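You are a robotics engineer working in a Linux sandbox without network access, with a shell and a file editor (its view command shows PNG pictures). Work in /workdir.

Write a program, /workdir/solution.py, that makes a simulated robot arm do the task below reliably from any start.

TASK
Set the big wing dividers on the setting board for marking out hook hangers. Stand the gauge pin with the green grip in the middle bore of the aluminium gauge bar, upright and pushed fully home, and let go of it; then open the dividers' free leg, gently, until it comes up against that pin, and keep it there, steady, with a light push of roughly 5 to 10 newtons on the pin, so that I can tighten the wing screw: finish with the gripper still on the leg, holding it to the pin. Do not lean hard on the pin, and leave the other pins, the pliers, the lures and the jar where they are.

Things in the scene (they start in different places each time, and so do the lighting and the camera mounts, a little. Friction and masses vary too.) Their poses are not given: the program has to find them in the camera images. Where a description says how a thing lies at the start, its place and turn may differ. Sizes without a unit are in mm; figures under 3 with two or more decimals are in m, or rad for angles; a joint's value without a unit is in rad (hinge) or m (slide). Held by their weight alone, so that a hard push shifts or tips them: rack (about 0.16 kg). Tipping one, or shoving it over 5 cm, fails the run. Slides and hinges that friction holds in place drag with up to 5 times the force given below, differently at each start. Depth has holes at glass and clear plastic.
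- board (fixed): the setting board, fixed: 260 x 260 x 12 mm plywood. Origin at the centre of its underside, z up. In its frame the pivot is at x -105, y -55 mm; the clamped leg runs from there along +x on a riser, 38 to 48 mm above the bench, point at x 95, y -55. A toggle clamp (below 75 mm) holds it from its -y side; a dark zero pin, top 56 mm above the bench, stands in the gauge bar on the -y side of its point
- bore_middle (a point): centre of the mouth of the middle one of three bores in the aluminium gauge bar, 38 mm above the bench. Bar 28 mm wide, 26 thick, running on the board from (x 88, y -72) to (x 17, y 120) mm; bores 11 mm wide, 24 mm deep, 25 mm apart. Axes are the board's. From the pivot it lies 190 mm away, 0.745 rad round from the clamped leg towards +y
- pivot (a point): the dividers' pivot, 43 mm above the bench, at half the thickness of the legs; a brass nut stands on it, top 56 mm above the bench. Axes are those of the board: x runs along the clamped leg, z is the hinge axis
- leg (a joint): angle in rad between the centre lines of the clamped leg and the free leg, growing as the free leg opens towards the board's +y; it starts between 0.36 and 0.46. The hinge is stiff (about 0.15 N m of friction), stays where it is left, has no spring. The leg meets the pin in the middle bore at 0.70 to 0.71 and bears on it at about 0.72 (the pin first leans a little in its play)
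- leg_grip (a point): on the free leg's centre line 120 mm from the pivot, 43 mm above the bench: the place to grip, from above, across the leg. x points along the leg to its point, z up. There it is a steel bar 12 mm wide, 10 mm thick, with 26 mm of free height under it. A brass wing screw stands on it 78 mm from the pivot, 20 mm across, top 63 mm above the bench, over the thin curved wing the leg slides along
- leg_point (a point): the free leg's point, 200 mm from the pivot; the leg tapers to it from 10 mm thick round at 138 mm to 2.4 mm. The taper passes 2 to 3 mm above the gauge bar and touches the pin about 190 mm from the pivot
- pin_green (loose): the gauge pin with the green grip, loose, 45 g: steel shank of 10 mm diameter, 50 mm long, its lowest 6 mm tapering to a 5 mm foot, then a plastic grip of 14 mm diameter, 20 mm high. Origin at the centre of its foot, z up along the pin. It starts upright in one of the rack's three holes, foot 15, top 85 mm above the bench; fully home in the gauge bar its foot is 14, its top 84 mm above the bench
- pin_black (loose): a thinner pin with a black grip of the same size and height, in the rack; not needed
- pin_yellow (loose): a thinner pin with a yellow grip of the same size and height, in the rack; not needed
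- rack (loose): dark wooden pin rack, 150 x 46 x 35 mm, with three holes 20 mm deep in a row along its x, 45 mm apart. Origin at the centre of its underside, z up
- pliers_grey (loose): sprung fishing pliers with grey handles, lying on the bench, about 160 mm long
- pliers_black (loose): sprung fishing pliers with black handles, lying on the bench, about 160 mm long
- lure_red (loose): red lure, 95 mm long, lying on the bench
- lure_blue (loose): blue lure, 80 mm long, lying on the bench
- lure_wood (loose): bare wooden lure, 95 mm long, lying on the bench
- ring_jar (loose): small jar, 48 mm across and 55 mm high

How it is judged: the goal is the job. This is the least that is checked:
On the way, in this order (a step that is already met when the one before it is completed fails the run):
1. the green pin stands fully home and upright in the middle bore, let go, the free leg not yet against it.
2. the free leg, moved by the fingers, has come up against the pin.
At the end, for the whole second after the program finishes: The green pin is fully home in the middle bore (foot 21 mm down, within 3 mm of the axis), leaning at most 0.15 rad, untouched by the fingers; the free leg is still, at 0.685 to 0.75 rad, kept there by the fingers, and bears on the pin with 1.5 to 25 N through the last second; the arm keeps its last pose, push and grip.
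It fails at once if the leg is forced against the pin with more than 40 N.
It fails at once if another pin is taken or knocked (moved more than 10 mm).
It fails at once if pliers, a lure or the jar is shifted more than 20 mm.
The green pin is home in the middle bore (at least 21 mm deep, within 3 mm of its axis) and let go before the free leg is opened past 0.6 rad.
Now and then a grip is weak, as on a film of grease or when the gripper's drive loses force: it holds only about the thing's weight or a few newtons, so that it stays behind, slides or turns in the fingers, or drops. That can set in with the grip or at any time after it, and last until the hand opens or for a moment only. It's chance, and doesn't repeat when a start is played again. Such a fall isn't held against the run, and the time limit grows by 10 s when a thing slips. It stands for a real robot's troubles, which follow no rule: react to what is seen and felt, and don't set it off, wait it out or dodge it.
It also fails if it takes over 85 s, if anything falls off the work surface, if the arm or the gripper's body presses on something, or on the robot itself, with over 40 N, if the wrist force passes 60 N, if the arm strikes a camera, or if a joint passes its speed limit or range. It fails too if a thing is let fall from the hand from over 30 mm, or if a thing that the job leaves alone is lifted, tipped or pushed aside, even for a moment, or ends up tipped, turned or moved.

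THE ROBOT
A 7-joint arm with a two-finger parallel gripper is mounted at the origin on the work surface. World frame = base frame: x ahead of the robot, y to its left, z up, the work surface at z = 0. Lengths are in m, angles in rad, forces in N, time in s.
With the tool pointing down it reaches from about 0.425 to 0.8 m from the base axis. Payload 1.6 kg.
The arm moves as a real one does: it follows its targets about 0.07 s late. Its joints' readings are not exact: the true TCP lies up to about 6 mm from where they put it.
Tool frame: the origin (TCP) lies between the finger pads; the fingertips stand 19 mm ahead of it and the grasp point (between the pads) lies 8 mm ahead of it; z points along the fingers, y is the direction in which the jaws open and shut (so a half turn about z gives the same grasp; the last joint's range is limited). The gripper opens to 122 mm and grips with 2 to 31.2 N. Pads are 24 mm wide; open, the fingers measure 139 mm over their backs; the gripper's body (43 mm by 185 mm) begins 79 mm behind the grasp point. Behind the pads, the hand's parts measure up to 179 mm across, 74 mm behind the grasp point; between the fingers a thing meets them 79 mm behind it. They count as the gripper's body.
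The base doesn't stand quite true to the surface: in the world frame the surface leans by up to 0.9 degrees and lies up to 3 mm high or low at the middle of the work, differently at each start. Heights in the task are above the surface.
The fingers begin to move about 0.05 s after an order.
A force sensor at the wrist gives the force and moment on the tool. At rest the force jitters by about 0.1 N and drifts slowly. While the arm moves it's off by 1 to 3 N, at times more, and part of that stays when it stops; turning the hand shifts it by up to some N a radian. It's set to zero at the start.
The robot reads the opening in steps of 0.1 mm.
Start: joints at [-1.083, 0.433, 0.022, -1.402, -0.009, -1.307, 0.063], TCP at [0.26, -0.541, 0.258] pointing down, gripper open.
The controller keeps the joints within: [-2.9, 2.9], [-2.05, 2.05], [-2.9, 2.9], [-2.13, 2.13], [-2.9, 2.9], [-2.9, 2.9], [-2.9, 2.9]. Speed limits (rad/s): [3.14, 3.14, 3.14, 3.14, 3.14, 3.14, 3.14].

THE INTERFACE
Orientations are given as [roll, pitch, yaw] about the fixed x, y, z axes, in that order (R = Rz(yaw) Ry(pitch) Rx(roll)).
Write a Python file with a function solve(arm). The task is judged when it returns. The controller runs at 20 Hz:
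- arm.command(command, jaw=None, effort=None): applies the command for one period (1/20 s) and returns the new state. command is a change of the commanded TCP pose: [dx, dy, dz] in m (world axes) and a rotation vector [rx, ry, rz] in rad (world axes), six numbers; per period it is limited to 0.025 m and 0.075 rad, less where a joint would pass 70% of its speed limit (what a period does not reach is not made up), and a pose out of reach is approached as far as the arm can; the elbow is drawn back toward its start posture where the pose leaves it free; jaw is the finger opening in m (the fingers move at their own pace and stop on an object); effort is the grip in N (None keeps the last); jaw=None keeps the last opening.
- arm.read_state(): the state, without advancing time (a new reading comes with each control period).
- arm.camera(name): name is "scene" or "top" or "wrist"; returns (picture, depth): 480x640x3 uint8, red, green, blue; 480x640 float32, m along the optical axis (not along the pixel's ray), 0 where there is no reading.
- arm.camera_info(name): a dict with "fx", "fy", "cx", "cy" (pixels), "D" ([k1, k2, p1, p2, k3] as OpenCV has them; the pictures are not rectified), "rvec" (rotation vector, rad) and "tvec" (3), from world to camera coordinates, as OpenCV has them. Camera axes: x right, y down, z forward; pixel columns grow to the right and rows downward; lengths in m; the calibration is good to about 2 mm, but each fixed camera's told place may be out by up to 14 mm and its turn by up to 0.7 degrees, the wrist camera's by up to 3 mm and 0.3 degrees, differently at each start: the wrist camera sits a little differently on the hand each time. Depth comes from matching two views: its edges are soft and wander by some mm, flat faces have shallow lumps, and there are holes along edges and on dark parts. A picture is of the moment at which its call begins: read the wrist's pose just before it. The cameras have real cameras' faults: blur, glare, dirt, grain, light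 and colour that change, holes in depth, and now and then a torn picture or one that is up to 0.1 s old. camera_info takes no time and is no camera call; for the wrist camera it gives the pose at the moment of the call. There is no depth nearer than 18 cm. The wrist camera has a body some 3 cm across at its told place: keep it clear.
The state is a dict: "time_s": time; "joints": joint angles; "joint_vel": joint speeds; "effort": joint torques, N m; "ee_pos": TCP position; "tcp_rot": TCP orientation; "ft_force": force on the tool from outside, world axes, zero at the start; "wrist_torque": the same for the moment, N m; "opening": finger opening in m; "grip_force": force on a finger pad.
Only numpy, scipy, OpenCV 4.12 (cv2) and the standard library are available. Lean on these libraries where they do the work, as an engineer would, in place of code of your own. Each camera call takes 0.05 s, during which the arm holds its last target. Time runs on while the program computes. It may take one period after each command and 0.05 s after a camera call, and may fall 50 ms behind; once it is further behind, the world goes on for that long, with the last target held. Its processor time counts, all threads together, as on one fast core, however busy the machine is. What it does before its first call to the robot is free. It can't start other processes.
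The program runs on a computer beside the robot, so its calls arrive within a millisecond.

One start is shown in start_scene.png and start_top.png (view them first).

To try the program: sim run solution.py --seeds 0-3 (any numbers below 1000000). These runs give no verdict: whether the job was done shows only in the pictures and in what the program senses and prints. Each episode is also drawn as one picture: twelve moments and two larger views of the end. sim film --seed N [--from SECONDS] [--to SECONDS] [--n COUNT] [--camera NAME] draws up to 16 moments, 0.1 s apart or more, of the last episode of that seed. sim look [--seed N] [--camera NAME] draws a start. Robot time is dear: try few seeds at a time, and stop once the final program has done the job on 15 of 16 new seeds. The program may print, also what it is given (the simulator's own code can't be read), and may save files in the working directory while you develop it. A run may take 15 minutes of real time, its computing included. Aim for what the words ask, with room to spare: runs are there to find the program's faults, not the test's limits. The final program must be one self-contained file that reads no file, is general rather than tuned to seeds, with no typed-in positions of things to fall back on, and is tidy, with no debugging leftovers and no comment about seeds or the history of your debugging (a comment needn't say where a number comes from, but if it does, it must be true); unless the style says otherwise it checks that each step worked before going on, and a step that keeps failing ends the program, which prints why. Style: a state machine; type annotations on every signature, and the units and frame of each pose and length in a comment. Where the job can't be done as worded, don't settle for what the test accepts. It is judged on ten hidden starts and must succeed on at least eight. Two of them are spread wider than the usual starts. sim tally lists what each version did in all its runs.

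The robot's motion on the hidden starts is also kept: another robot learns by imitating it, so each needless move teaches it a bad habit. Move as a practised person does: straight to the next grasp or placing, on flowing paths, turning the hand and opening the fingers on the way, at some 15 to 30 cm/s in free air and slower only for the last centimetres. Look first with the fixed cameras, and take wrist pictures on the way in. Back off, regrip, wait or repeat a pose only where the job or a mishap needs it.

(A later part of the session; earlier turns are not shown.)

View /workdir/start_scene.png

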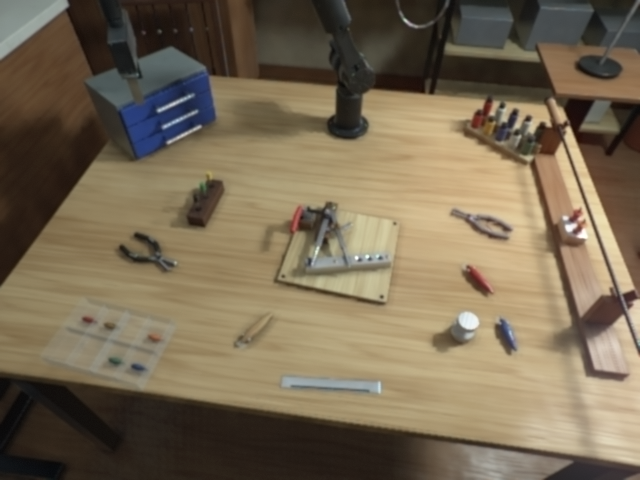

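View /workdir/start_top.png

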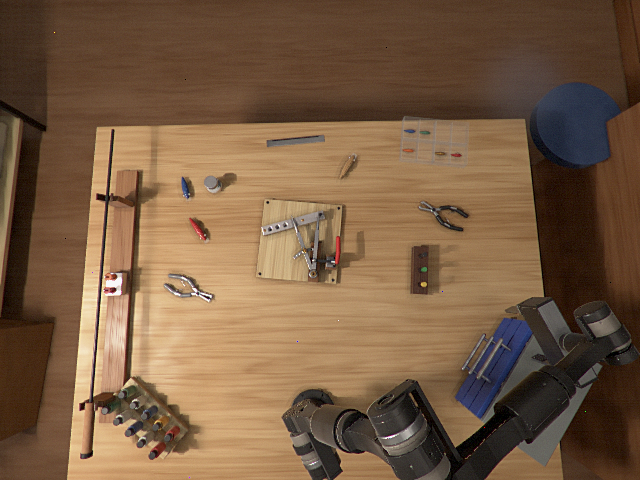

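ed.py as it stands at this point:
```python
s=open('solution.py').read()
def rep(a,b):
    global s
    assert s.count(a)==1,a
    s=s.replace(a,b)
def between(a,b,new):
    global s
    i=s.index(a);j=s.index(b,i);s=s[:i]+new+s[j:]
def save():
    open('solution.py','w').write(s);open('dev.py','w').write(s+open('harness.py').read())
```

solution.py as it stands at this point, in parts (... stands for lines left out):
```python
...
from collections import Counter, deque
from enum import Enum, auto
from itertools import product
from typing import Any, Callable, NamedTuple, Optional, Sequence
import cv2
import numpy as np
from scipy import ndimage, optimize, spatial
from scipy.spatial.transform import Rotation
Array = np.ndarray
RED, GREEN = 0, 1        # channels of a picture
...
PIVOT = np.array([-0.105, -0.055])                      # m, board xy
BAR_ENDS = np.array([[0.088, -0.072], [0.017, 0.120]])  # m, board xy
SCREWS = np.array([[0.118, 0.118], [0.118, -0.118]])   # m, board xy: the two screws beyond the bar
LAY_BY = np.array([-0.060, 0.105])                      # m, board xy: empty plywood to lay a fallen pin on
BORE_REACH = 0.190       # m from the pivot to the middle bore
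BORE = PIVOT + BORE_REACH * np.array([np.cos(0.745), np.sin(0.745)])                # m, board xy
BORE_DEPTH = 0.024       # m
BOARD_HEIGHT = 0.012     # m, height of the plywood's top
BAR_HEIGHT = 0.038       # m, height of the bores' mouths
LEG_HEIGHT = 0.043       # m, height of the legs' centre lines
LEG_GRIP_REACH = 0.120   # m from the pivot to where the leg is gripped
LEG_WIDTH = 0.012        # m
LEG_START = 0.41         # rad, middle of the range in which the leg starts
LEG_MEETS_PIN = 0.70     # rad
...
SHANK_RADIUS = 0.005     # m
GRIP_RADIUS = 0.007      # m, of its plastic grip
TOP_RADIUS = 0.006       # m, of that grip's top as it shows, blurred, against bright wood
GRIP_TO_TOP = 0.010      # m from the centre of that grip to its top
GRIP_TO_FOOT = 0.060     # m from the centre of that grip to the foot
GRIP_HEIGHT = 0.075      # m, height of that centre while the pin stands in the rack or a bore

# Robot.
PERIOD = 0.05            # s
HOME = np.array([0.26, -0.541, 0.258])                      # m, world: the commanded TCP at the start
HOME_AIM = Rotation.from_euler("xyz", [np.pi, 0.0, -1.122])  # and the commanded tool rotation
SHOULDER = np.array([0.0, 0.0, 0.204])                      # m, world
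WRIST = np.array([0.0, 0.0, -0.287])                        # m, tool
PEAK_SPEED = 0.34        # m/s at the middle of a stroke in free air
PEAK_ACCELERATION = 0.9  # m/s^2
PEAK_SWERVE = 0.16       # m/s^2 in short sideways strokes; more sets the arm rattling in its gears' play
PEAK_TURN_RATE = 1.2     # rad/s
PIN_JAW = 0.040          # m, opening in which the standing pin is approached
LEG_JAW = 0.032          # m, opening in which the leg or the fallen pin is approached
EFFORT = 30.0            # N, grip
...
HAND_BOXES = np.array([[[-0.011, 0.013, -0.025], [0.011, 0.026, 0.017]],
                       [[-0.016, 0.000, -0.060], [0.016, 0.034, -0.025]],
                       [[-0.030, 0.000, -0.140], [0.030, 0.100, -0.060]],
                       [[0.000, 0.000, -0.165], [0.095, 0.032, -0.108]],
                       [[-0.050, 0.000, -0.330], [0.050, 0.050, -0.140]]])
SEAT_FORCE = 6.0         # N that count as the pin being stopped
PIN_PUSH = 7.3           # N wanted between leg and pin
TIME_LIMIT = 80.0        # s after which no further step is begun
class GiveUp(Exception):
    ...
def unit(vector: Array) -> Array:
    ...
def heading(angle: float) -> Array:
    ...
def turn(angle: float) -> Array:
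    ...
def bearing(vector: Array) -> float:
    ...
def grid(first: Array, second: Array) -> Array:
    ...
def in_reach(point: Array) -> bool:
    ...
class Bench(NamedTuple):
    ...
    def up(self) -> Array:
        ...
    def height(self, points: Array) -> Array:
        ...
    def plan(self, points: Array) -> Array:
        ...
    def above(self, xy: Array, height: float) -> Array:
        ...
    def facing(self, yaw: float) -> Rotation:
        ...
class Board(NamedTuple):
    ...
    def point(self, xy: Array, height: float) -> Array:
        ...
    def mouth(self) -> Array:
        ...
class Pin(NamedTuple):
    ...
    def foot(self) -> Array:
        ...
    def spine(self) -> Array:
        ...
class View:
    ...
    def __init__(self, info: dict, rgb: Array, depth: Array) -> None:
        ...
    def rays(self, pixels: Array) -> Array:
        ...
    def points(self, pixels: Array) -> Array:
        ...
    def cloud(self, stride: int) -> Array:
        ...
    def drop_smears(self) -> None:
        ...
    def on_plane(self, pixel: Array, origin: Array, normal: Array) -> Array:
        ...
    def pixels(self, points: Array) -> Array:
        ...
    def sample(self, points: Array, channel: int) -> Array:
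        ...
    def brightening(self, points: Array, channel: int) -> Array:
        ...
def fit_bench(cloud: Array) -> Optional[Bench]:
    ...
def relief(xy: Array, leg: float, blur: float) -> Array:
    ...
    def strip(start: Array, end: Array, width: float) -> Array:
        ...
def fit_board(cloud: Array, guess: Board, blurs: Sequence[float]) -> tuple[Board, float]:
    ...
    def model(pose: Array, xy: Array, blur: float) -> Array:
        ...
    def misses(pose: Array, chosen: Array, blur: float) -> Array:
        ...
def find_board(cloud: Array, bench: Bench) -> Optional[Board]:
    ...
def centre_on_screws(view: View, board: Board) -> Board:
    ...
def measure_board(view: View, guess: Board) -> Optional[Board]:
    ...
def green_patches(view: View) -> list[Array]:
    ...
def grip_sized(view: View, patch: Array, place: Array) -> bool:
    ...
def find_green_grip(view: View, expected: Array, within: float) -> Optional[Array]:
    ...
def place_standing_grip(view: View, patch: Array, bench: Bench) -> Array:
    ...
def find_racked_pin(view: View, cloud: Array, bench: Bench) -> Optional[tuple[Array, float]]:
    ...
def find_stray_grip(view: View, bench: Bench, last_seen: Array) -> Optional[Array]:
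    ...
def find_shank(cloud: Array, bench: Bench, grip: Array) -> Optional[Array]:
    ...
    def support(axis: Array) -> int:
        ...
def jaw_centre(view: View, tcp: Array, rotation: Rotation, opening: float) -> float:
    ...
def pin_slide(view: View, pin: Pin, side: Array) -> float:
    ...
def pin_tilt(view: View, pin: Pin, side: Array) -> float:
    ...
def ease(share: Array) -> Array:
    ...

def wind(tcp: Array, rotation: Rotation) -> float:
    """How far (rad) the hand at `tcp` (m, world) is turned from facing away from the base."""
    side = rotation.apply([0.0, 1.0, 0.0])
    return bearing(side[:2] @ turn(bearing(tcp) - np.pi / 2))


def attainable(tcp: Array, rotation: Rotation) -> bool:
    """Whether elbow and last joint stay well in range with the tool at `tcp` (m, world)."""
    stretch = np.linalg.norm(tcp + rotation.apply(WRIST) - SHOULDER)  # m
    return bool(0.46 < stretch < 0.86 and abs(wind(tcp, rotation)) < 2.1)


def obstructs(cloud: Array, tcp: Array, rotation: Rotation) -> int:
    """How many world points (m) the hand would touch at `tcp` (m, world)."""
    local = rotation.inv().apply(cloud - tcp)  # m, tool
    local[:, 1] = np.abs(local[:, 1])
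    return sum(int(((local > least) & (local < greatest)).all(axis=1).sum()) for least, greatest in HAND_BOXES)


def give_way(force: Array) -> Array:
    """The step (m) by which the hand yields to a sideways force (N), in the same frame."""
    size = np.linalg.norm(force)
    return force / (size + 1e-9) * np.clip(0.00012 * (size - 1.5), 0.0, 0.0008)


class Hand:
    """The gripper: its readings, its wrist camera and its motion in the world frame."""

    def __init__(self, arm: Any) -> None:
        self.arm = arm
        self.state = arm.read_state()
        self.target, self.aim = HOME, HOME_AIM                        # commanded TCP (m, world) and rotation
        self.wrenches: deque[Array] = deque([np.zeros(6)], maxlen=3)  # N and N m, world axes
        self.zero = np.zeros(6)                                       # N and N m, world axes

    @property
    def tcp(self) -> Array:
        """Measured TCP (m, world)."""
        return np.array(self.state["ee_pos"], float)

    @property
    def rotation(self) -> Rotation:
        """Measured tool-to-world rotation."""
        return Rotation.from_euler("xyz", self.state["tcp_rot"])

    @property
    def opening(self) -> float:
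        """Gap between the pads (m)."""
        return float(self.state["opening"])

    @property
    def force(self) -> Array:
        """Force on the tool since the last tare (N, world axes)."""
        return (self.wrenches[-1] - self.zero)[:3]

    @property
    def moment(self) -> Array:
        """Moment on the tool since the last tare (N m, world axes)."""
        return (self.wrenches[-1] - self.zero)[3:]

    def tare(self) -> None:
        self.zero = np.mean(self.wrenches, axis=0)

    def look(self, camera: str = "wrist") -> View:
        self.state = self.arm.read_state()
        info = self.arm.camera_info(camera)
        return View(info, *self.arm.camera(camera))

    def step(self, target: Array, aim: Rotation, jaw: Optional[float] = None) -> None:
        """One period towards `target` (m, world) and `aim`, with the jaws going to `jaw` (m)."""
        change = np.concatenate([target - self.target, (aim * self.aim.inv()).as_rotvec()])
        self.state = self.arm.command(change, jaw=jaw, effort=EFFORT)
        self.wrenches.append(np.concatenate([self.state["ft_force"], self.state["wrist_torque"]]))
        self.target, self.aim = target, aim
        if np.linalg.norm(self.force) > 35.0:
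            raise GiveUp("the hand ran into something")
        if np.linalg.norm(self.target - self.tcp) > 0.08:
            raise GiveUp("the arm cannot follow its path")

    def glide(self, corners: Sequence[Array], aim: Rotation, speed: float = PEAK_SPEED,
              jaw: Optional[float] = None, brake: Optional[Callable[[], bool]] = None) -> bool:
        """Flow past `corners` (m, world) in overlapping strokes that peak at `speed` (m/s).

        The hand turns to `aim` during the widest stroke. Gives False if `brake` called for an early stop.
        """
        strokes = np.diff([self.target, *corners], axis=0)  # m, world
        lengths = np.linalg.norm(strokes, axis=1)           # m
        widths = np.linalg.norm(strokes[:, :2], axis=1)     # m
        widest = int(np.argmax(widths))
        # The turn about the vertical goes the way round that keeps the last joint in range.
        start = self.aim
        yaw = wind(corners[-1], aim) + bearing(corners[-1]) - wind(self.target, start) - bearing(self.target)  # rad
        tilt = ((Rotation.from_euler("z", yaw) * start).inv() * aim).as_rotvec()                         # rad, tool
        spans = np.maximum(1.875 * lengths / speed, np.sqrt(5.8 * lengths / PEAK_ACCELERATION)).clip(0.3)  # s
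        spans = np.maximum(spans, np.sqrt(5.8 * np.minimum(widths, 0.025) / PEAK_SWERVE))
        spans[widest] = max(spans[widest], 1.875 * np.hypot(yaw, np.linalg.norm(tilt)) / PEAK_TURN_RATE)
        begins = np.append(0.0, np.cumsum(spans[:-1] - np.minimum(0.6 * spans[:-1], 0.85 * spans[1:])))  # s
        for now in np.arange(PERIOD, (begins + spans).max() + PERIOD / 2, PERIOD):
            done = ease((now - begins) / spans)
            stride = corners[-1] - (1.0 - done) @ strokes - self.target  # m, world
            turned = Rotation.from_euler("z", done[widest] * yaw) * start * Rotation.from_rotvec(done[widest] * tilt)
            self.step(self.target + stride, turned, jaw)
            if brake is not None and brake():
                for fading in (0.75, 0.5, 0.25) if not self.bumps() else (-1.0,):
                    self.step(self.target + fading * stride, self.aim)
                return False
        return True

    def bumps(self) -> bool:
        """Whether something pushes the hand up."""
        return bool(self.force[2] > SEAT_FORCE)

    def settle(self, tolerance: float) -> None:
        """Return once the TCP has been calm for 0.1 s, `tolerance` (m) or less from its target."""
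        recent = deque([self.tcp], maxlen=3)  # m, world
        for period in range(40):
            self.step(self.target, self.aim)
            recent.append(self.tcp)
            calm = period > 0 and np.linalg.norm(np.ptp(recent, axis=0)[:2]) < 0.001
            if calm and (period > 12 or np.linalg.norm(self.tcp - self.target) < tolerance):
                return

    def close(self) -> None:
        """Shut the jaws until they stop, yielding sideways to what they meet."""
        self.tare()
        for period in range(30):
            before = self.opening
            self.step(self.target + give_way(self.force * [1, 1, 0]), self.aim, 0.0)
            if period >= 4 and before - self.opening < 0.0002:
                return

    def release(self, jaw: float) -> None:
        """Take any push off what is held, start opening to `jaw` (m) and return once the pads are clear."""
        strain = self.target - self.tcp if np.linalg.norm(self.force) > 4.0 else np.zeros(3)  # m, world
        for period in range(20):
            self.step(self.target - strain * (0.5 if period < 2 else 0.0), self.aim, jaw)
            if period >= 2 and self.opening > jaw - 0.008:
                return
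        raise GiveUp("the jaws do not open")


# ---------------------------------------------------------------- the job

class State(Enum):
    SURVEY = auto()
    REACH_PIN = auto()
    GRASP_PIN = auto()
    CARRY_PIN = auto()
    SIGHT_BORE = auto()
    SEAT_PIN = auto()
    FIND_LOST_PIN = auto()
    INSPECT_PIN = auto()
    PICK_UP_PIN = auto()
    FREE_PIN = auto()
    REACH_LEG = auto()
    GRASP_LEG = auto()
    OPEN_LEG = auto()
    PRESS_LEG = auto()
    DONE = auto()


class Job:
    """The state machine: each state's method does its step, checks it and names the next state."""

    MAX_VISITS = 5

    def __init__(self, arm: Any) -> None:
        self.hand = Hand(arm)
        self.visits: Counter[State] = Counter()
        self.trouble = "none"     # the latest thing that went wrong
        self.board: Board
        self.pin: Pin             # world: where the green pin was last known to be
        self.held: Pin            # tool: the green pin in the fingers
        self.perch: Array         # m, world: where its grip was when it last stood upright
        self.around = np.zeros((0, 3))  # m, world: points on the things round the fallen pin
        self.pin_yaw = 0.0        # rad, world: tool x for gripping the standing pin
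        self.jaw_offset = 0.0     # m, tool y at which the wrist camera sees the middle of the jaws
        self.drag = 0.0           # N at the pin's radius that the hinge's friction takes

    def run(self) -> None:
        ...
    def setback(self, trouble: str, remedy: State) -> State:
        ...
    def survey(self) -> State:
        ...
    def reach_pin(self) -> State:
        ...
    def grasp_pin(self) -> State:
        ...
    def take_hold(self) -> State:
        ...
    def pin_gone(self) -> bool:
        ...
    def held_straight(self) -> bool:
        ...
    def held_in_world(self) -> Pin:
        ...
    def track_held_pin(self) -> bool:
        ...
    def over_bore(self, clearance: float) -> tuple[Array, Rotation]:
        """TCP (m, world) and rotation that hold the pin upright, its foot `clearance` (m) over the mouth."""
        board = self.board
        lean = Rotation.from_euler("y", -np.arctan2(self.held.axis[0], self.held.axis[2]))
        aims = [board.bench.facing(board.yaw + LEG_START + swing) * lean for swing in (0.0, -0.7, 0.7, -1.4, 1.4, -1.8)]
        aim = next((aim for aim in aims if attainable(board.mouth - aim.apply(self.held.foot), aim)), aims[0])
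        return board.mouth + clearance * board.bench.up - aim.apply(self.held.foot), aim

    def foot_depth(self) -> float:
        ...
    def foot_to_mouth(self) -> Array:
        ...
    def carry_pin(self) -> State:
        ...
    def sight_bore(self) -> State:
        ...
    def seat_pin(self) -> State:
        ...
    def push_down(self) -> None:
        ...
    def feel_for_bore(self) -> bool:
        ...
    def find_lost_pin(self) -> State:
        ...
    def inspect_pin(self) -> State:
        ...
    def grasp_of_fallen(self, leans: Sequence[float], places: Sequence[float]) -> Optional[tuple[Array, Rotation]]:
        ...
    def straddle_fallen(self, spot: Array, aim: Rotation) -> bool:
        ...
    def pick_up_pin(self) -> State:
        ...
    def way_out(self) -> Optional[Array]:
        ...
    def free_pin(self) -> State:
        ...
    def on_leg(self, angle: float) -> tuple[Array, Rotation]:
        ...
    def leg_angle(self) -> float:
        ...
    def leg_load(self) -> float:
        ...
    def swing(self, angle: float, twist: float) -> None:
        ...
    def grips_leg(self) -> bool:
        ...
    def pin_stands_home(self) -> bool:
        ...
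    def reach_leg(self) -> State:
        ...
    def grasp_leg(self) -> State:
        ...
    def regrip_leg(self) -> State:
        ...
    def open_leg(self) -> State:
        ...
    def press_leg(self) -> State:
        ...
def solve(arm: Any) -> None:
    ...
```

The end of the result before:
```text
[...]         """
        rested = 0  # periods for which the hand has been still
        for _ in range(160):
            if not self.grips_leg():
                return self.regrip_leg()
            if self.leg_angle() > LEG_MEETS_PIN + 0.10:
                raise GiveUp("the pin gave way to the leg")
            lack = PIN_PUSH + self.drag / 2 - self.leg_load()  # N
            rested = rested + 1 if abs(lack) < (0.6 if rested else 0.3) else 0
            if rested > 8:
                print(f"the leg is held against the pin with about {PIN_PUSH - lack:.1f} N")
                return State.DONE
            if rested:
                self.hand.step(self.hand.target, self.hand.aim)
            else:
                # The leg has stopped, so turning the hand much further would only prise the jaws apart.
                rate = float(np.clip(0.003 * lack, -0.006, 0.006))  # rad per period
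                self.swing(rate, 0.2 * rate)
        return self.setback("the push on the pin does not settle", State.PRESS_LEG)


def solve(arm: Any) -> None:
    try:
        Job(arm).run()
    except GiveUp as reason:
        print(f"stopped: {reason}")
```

```bash
cd /workdir; python3 - <<'E'
from ed import *
between('def attainable','def obstructs','''def attainable(tcp: Array, rotation: Rotation) -> bool:
    """Whether the joints stay well in range, and the wrist bent downwards, with the tool at `tcp` (m, world)."""
    wrist = tcp + rotation.apply(WRIST) - SHOULDER  # m, world axes
    stretch = np.linalg.norm(wrist)                 # m
    if not 0.47 < stretch < 0.86 or abs(wind(tcp, rotation)) > 2.1:
        return False
    droop = (np.arccos((stretch ** 2 + FOREARM ** 2 - UPPER_ARM ** 2) / (2 * stretch * FOREARM))
             - np.arcsin(wrist[2] / stretch))  # rad of the forearm below level
    underside = -np.append(np.sin(droop) * unit(wrist[:2]), np.cos(droop))
    return bool(rotation.apply([0.0, 0.0, 1.0]) @ underside > 0.2)


''')
rep("PEAK_SPEED = ","UPPER_ARM = 0.492        # m\nFOREARM = 0.405          # m\nPEAK_SPEED = ")
rep("np.hypot(yaw, np.linalg.norm(tilt))","np.hypot(yaw, 2 * np.linalg.norm(tilt))")
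rep('''        aims = [board.bench.facing(board.yaw + LEG_START + swing) * lean for swing in (0.0, -0.7, 0.7, -1.4, 1.4, -1.8)]
''','''        yaws = board.yaw + LEG_START + np.array([0.0, -0.8, 0.8, -1.2, 1.2, -1.6, 1.6, -2.0, 2.0])  # rad, world
        aims = [board.bench.facing(yaw) * lean for yaw in yaws]
''')
between("        self.trouble = \"none\"","    def run",'''        self.trouble = "none"           # the latest thing that went wrong
        self.board: Board               # world: the latest measurement of the board
        self.pin: Pin                   # world: where the green pin was last known to be
        self.held: Pin                  # tool: the green pin in the fingers
        self.perch: Array               # m, world: where its grip was when it last stood upright
        self.around = np.zeros((0, 3))  # m, world: points on the things round the fallen pin
        self.pin_yaw = 0.0              # rad, world: tool x for gripping the standing pin
        self.jaw_offset = 0.0           # m, tool y at which the wrist camera sees the middle of the jaws
        self.drag = 0.0                 # N at the pin's radius that the hinge's friction takes

''')
rep("MAX_VISITS = 5","MAX_VISITS = 6")
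save()
E
cat > v12.py <<'E'
from solution import *
import pickle,glob
np.set_printoptions(precision=2,suppress=True)
for f in sorted(glob.glob('d/r_*')):
    pics=pickle.load(open(f,'rb'))[1];v=View(*pics[0][3:]);P=v.cloud(2);b=fit_bench(P);r=find_racked_pin(v,P,b)
    R,G,B=cv2.split(cv2.GaussianBlur(v.rgb,(3,3),0).astype('f4'));g=(G-np.maximum(R,.92*B))/(G+6)
    pa=find_green_grip(v,r[0],.01) if r else None
    print(sum(p[0]=='survey' for p in pics),r and (r[0][:2],round(r[1],2)),pa is not None and (len(pa),int((g[pa[:,1],pa[:,0]]>.14).sum()),round(float(g[pa[:,1],pa[:,0]].max()),2)))
E
python3 v12.py; (cat dev.py inj.py; echo "DROP=11;WEAK=0") > dev2.py; sim run dev2.py --seeds 18; (cat dev.py inj.py; echo "DROP=32;WEAK=0") > dev2.py; sim run dev2.py --seeds 20-21;  sim run dev.py --seeds 22-25
```

```text
1 (array([ 0.49, -0.33]), -0.36) (32, 28, 0.49)
1 (array([ 0.34, -0.31]), 0.14) (29, 20, 0.34)
1 (array([ 0.56, -0.2 ]), 0.55) (31, 25, 0.42)
1 (array([ 0.45, -0.2 ]), 0.09) (24, 17, 0.4)
1 (array([ 0.56, -0.34]), -0.08) (32, 26, 0.36)
1 (array([ 0.47, -0.37]), -0.01) (32, 24, 0.44)
1 (array([ 0.63, -0.15]), 0.32) (22, 20, 0.44)
1 (array([ 0.55, -0.33]), -0.17) (29, 26, 0.44)
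1 (array([ 0.52, -0.3 ]), -0.49) (33, 26, 0.41)
1 (array([ 0.56, -0.21]), 0.42) (26, 21, 0.48)
1 (array([ 0.53, -0.4 ]), 0.22) (23, 19, 0.4)
1 (array([ 0.58, -0.34]), 0.13) (34, 29, 0.46)
1 (array([ 0.37, -0.22]), -0.56) (25, 20, 0.43)
1 (array([ 0.38, -0.3 ]), 0.19) (30, 27, 0.47)
1 (array([ 0.48, -0.18]), -0.09) (21, 16, 0.38)
1 (array([ 0.4 , -0.22]), 0.19) (30, 24, 0.46)
1 (array([ 0.52, -0.3 ]), -0.38) (31, 29, 0.49)
1 (array([ 0.61, -0.3 ]), -0.34) (28, 25, 0.44)
1 (array([ 0.45, -0.25]), -0.15) (24, 20, 0.43)
1 (array([ 0.43, -0.32]), -0.35) (25, 23, 0.42)
seed 18: ran (28.75 s)
  peaks (forces smoothed over 0.04 s; joint_speed as a share of its limit): {'wrist_N': 12.7, 'joint_speed': 0.2}
  printed:
    key 237508
    3.40 grasp_pin F1.2 open 13.1 g30 held [1.4637 1.2    1.8135] [0.0018 0.     1.    ] jaw 1.2
    the pin slipped out of the fingers; going to FIND_LOST_PIN
    4.80 find_lost_pin F0.7 open 32.0 g0 
    8.70 grasp_pin F1.9 open 13.8 g29 held [0.2891 1.2    2.4099] [-0.0017 -0.      1.    ] jaw 1.2
    slide -0.0 SPIRAL
    slide -0.4 the pin stopped 1 mm below the mouth; going to SIGHT_BORE
    17.40 seat_pin F10.2 open 13.4 g30 held [0.1478 1.2    2.2499] tilt -0.017 foot-mouth [-1.1213  0.8276 25.9231] leg 0.457
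    SPIRAL
    slide -0.0 20.95 seat_pin F9.4 open 13.2 g30 held [0.1478 1.2    2.2499] tilt 0.002 foot-mouth [  0.3272   2.4675 -24.0361] leg 0.455
    22.30 reach_leg F7.9 open 32.0 g0 
    23.40 grasp_leg F2.6 open 11.9 g30 ang 0.460 load 0.7 drag 0.0
    24.85 open_leg F10.1 open 11.9 g30 ang 0.716 load 4.8 drag 2.0
    the leg is held against the pin with about 7.3 N
    26.30 press_leg F12.2 open 11.9 g30 ang 0.720 load 8.3 drag 2.0
    weak [('find_lost_pin', 4.3, 0.0)]
    after [8.262  0.7201] [8.4531 0.7205]
seed 18 drawn, picture: /workdir/pics/film_38_18.png
1 run
seed 20: ran (48.16 s, 0.31 s of it while the program computed)
  peaks (forces smoothed over 0.04 s; joint_speed as a share of its limit): {'wrist_N': 9.39, 'joint_speed': 0.44}
  printed:
    key 568327
    5.80 grasp_pin F2.3 open 13.1 g30 held [0.1615 0.8    2.5103] [-0.0003  0.      1.    ] jaw 0.8
    the pin slipped out of the fingers; going to FIND_LOST_PIN
    8.25 find_lost_pin F1.1 open 32.0 g0 
    the fallen pin's grip is hemmed in; going to FREE_PIN
    9.90 pick_up_pin F0.0 open 32.0 g0 held [0.1615 0.8    2.5103] [-0.0003  0.      1.    ] jaw 0.8
    the green pin is nowhere to be seen; going to FIND_LOST_PIN
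    22.00 find_lost_pin F3.6 open 32.0 g0 
    22.50 find_lost_pin F1.4 open 32.0 g0 
    29.66 pick_up_pin F4.4 open 13.1 g33 held [-4.8522  0.8    14.1947] [0.7103 0.     0.7039] jaw 0.8
    38.46 seat_pin F6.3 open 13.1 g30 held [-4.8522  0.8    14.1947] tilt 0.705 foot-mouth [ -0.1983   0.6818 -24.7539] leg 0.421
    41.61 reach_leg F6.8 open 32.0 g0 
    42.71 grasp_leg F2.0 open 11.9 g30 ang 0.420 load 0.5 drag 0.0
    44.76 open_leg F9.7 open 12.0 g30 ang 0.728 load 4.0 drag 1.4
    the leg is held against the pin with about 7.2 N
    45.71 press_leg F8.4 open 12.1 g30 ang 0.732 load 7.9 drag 1.4
    weak [('find_lost_pin', 7.8, 0.0)]
    after [7.9246 0.7321] [8.0626 0.7325]
seed 21: ran (23.76 s, 0.11 s of it while the program computed)
  peaks (forces smoothed over 0.04 s; joint_speed as a share of its limit): {'wrist_N': 1.87, 'joint_speed': 0.32}
  printed:
    key 252967
    4.25 grasp_pin F1.4 open 13.2 g30 held [0.4092 0.7    2.5492] [ 0.0002 -0.      1.    ] jaw 0.7
    the pin slipped out of the fingers; going to FIND_LOST_PIN
    the green pin is nowhere to be seen; going to FIND_LOST_PIN
    7.95 find_lost_pin F3.7 open 32.0 g0 
    8.45 find_lost_pin F0.9 open 32.0 g0 
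    14.41 pick_up_pin F2.1 open 13.1 g30 held [ 4.6377  0.7    13.8634] [-0.7168  0.      0.6973] jaw 0.7
    the wrist camera cannot make out the gauge bar; going to SIGHT_BORE
    the wrist camera cannot make out the gauge bar; going to SIGHT_BORE
    the wrist camera cannot make out the gauge bar; going to SIGHT_BORE
    the wrist camera cannot make out the gauge bar; going to SIGHT_BORE
    the wrist camera cannot make out the gauge bar; going to SIGHT_BORE
    the wrist camera cannot make out the gauge bar; going to SIGHT_BORE
    STOPPED SIGHT_BORE was tried 6 times; last trouble: the wrist camera cannot make out the gauge bar
seed 20 drawn, picture: /workdir/pics/film_40_20.png
seed 21 drawn, picture: /workdir/pics/film_40_21.png
2 run
seed 22: ran (17.5 s)
  peaks (forces smoothed over 0.04 s; joint_speed as a share of its limit): {'wrist_N': 11.42, 'joint_speed': 0.15}
  printed:
    key 136053
    5.35 grasp_pin F1.9 open 13.1 g30 held [1.1012 1.     1.7604] [0.0019 0.     1.    ] jaw 1.0
    slide -0.0 slide 1.2 9.65 seat_pin F6.3 open 13.1 g30 held [1.5389 1.     2.2403] tilt 0.012 foot-mouth [ -0.1916   1.0878 -24.5432] leg 0.403
    11.00 reach_leg F7.9 open 32.0 g0 
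    12.25 grasp_leg F3.6 open 11.9 g30 ang 0.414 load 0.8 drag 0.0
    14.10 open_leg F8.7 open 11.9 g30 ang 0.721 load 5.4 drag 2.8
    the leg is held against the pin with about 7.4 N
    15.05 press_leg F11.2 open 12.0 g30 ang 0.724 load 8.8 drag 2.8
    weak []
    after [8.9462 0.7242] [9.1224 0.7245]
seed 23: stopped at 18.75 s: the program stopped with an error, or used up its computing time (18.75 s)
  peaks (forces smoothed over 0.04 s; joint_speed as a share of its limit): {'wrist_N': 7.03, 'joint_speed': 0.19}
  printed:
    Traceback (most recent call last):
      File "/workdir/dev.py", line 1141, in solve
        spy.camera('wrist'); pickle.dump((spy.log,spy.pics),open(f'd/r_{key}.pkl','wb'))
                             ~~~~~~~~~~~^^^^^^^^^^^^^^^^^^^^^^^^^^^^^^^^^^^^^^^^^^^^^^^^
    OSError: [Errno 27] File too large
    key 448322
    5.30 grasp_pin F2.7 open 13.2 g30 held [1.228  1.     2.3254] [0.0004 0.     1.    ] jaw 1.0
    slide 6.8 slide -0.8 10.60 seat_pin F6.5 open 13.2 g30 held [2.7475 1.     5.8054] tilt -0.019 foot-mouth [ -0.0177   0.1167 -21.9921] leg 0.422
    the pin is not standing in the middle bore; going to FIND_LOST_PIN
    12.05 reach_leg F8.0 open 32.0 g0 
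    the green pin is nowhere to be seen; going to FIND_LOST_PIN
    13.95 find_lost_pin F2.8 open 32.0 g0 
    the green pin is nowhere to be seen; going to FIND_LOST_PIN
    14.90 find_lost_pin F1.0 open 32.0 g0 
    the green pin is nowhere to be seen; going to FIND_LOST_PIN
    15.85 find_lost_pin F1.0 open 32.0 g0 
    the green pin is nowhere to be seen; going to FIND_LOST_PIN
    16.80 find_lost_pin F0.9 open 32.0 g0 
    the green pin is nowhere to be seen; going to FIND_LOST_PIN
    17.75 find_lost_pin F1.0 open 32.0 g0 
    the green pin is nowhere to be seen; going to FIND_LOST_PIN
    18.70 find_lost_pin F0.8 open 32.0 g0 
    STOPPED FIND_LOST_PIN was tried 6 times; last trouble: the green pin is nowhere to be seen
seed 24: stopped at 21.16 s: the program stopped with an error, or used up its computing time (21.16 s, 0.06 s of it while the program computed)
  peaks (forces smoothed over 0.04 s; joint_speed as a share of its limit): {'wrist_N': 6.15, 'joint_speed': 0.22}
  printed:
    Traceback (most recent call last):
      File "/workdir/dev.py", line 1141, in solve
        spy.camera('wrist'); pickle.dump((spy.log,spy.pics),open(f'd/r_{key}.pkl','wb'))
                             ~~~~~~~~~~~^^^^^^^^^^^^^^^^^^^^^^^^^^^^^^^^^^^^^^^^^^^^^^^^
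    OSError: [Errno 27] File too large
    key 107061
    4.21 grasp_pin F2.2 open 13.2 g30 held [-0.1288 -1.8     2.8078] [-0.0005 -0.      1.    ] jaw -1.8
    slide 1.6 slide -0.4 9.01 seat_pin F6.0 open 13.2 g30 held [ 0.3064 -1.8     3.2879] tilt -0.022 foot-mouth [  1.03     0.0788 -24.4839] leg 0.408
    the pin is not standing in the middle bore; going to FIND_LOST_PIN
    10.46 reach_leg F7.4 open 32.0 g0 
    11.26 find_lost_pin F2.4 open 32.0 g0 
    the green pin has rolled out of sight; going to FIND_LOST_PIN
    13.16 find_lost_pin F1.2 open 32.0 g0 
    the green pin has rolled out of sight; going to FIND_LOST_PIN
    14.51 find_lost_pin F2.3 open 32.0 g0 
    the green pin has rolled out of sight; going to FIND_LOST_PIN
    16.06 find_lost_pin F3.0 open 32.0 g0 
    the green pin has rolled out of sight; going to FIND_LOST_PIN
    17.91 find_lost_pin F2.2 open 32.0 g0 
    the green pin has rolled out of sight; going to FIND_LOST_PIN
    19.96 find_lost_pin F2.7 open 32.0 g0 
    the green pin has rolled out of sight; going to FIND_LOST_PIN
    STOPPED FIND_LOST_PIN was tried 6 times; last trouble: the green pin has rolled out of sight
seed 25: ran (17.25 s)
  peaks (forces smoothed over 0.04 s; joint_speed as a share of its limit): {'wrist_N': 11.48, 'joint_speed': 0.15}
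  printed:
    key 235563
    4.50 grasp_pin F1.7 open 13.2 g30 held [ 1.8213 -1.      1.6395] [ 0.0028 -0.      1.    ] jaw -1.0
    slide 1.6 slide -0.0 9.65 seat_pin F6.3 open 13.2 g30 held [ 2.399  -1.      2.2795] tilt 0.012 foot-mouth [ -0.1503   0.1733 -24.8461] leg 0.349
    11.00 reach_leg F7.8 open 32.0 g0 
    12.10 grasp_leg F3.7 open 11.9 g30 ang 0.359 load 1.0 drag 0.0
    14.05 open_leg F9.0 open 11.9 g30 ang 0.711 load 6.7 drag 3.7
    the leg is held against the pin with about 7.7 N
    14.80 press_leg F11.4 open 12.0 g30 ang 0.715 load 9.5 drag 3.7
    weak []
    after [9.5757 0.7147] [9.7381 0.7151]
seed 22 drawn, picture: /workdir/pics/film_44_22.png
seed 23 drawn, picture: /workdir/pics/film_44_23.png
seed 24 drawn, picture: /workdir/pics/film_44_24.png
seed 25 drawn, picture: /workdir/pics/film_44_25.png
4 run
```

View /workdir/pics/film_44_23.png

View /workdir/pics/film_44_24.png

```bash
cd /workdir; ls -la d | sort -k5 -n | tail -4; cat > salv.py <<'E'
import pickle,numpy as np,cv2
rows=[]
for k in (448322,107061):
    u=pickle._Unpickler(open(f'd/r_{k}.pkl','rb'))
    try: o=u.load();log,pics=o
    except Exception as e:
        log=u.metastack[0][0];pics=[x for m in u.metastack for x in m if isinstance(x,tuple) and len(x)==6 and isinstance(x[0],str)]
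        pickle.dump((log,pics),open(f'd/r_{k}.pkl','wb'))
    print([(p[0][:6],p[1][0]) for p in pics])
    r=[p for p in pics if p[0]=='reach_leg'][-1:]+[p for p in pics if p[0]=='find_lost_pin'][:1]+[p for p in pics if p[1]=='wrist'][-1:]
    rows.append(np.hstack([p[4][...,::-1] for p in r]))
cv2.imwrite('pics/m.png',np.vstack(rows))
E
python3 salv.py
```

View /workdir/pics/m.png

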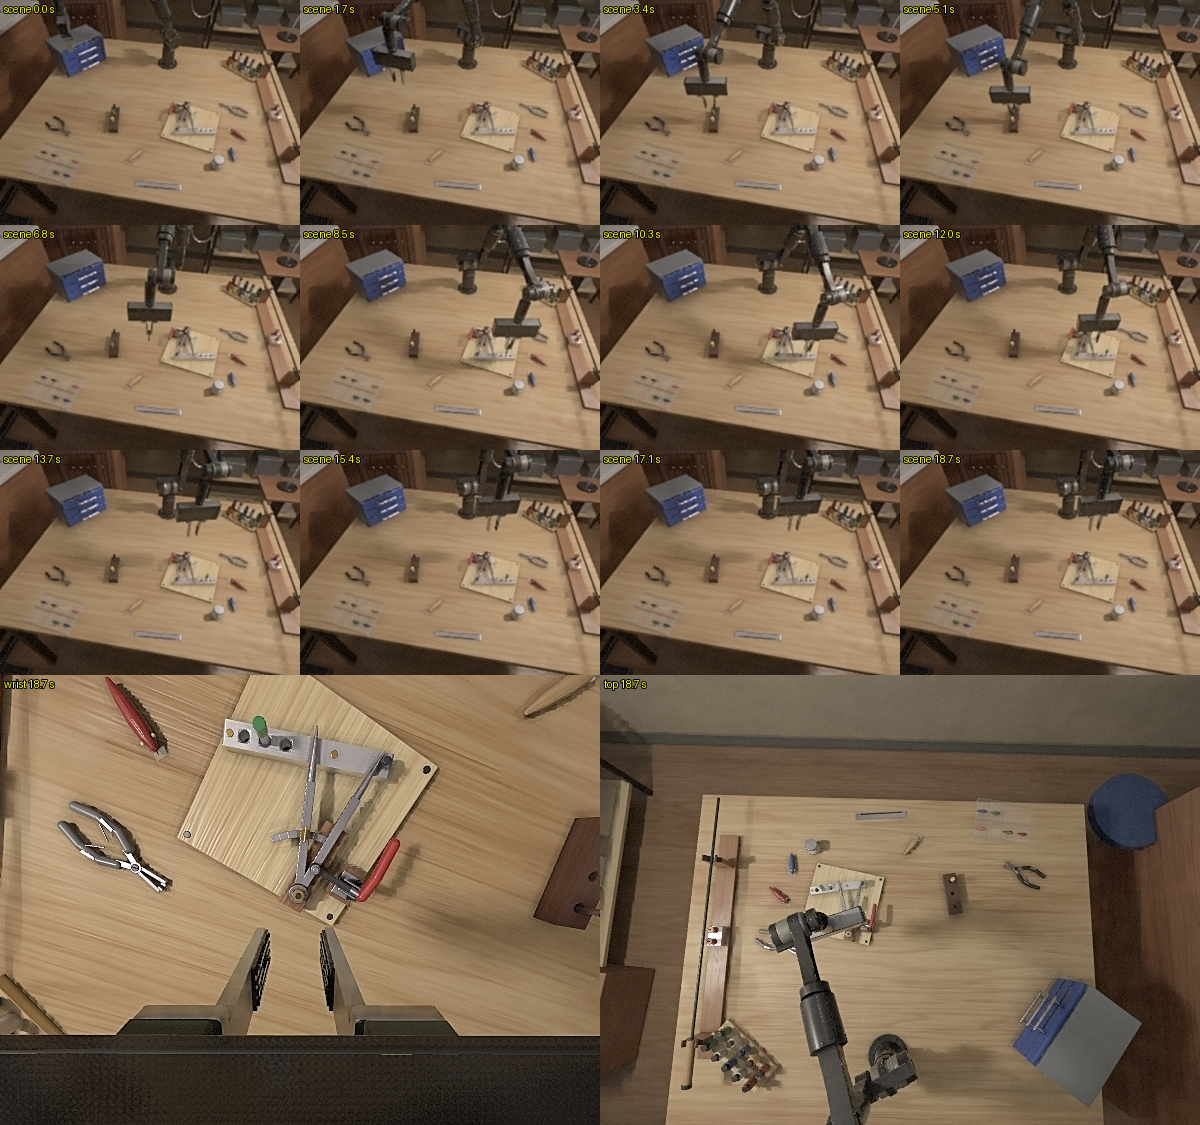

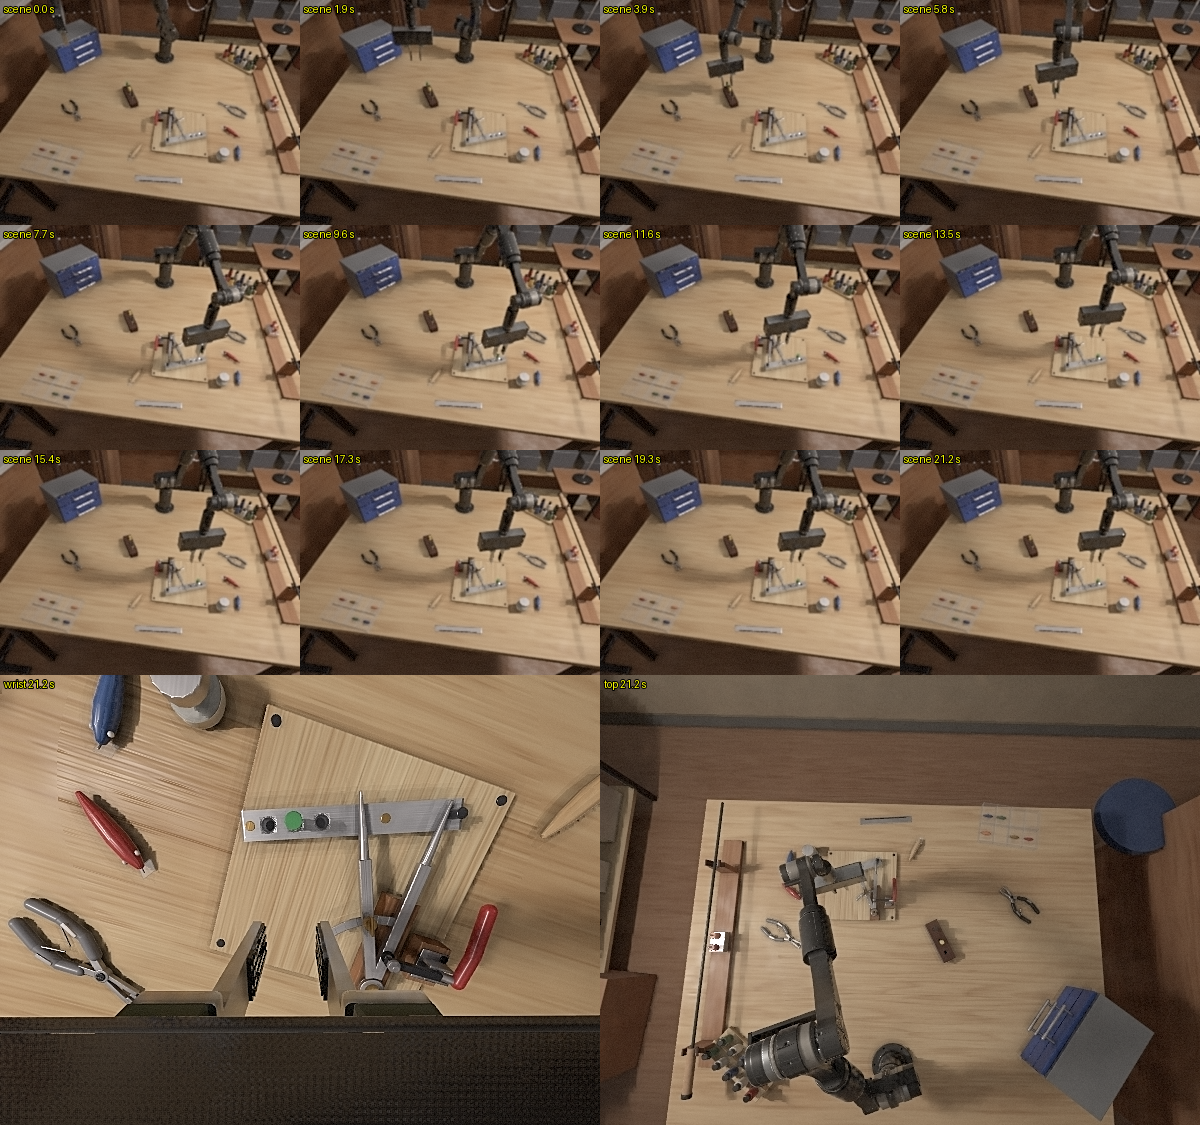

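```text
-rw-r--r-- 1 agent agent 39327793 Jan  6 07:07 r_326925.pkl
-rw-r--r-- 1 agent agent 43621553 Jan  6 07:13 r_568327.pkl
-rw-r--r-- 1 agent agent 67108864 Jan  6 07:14 r_107061.pkl
-rw-r--r-- 1 agent agent 67108864 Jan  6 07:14 r_448322.pkl
[('survey', 't'), ('grasp_', 'w'), ('carry_', 'w'), ('sight_', 'w'), ('seat_p', 'w'), ('reach_', 'w'), ('reach_', 'w'), ('reach_', 'w'), ('find_l', 'w'), ('find_l', 'w'), ('find_l', 's'), ('find_l', 't'), ('find_l', 'w'), ('find_l', 'w'), ('find_l', 's'), ('find_l', 't'), ('find_l', 'w'), ('find_l', 'w'), ('find_l', 's'), ('find_l', 't'), ('find_l', 'w'), ('find_l', 'w'), ('find_l', 's'), ('find_l', 't'), ('find_l', 'w'), ('find_l', 'w'), ('find_l', 's'), ('find_l', 't'), ('find_l', 'w'), ('find_l', 'w'), ('find_l', 's')]
[('survey', 't'), ('grasp_', 'w'), ('carry_', 'w'), ('sight_', 'w'), ('seat_p', 'w'), ('reach_', 'w'), ('reach_', 'w'), ('reach_', 'w'), ('find_l', 'w'), ('find_l', 'w'), ('find_l', 's'), ('inspec', 'w'), ('find_l', 'w'), ('find_l', 'w'), ('find_l', 's'), ('inspec', 'w'), ('find_l', 'w'), ('find_l', 'w'), ('find_l', 's'), ('inspec', 'w'), ('find_l', 'w'), ('find_l', 'w'), ('find_l', 's'), ('inspec', 'w'), ('find_l', 'w'), ('find_l', 'w'), ('find_l', 's'), ('inspec', 'w'), ('find_l', 'w'), ('find_l', 'w'), ('find_l', 's')]
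```

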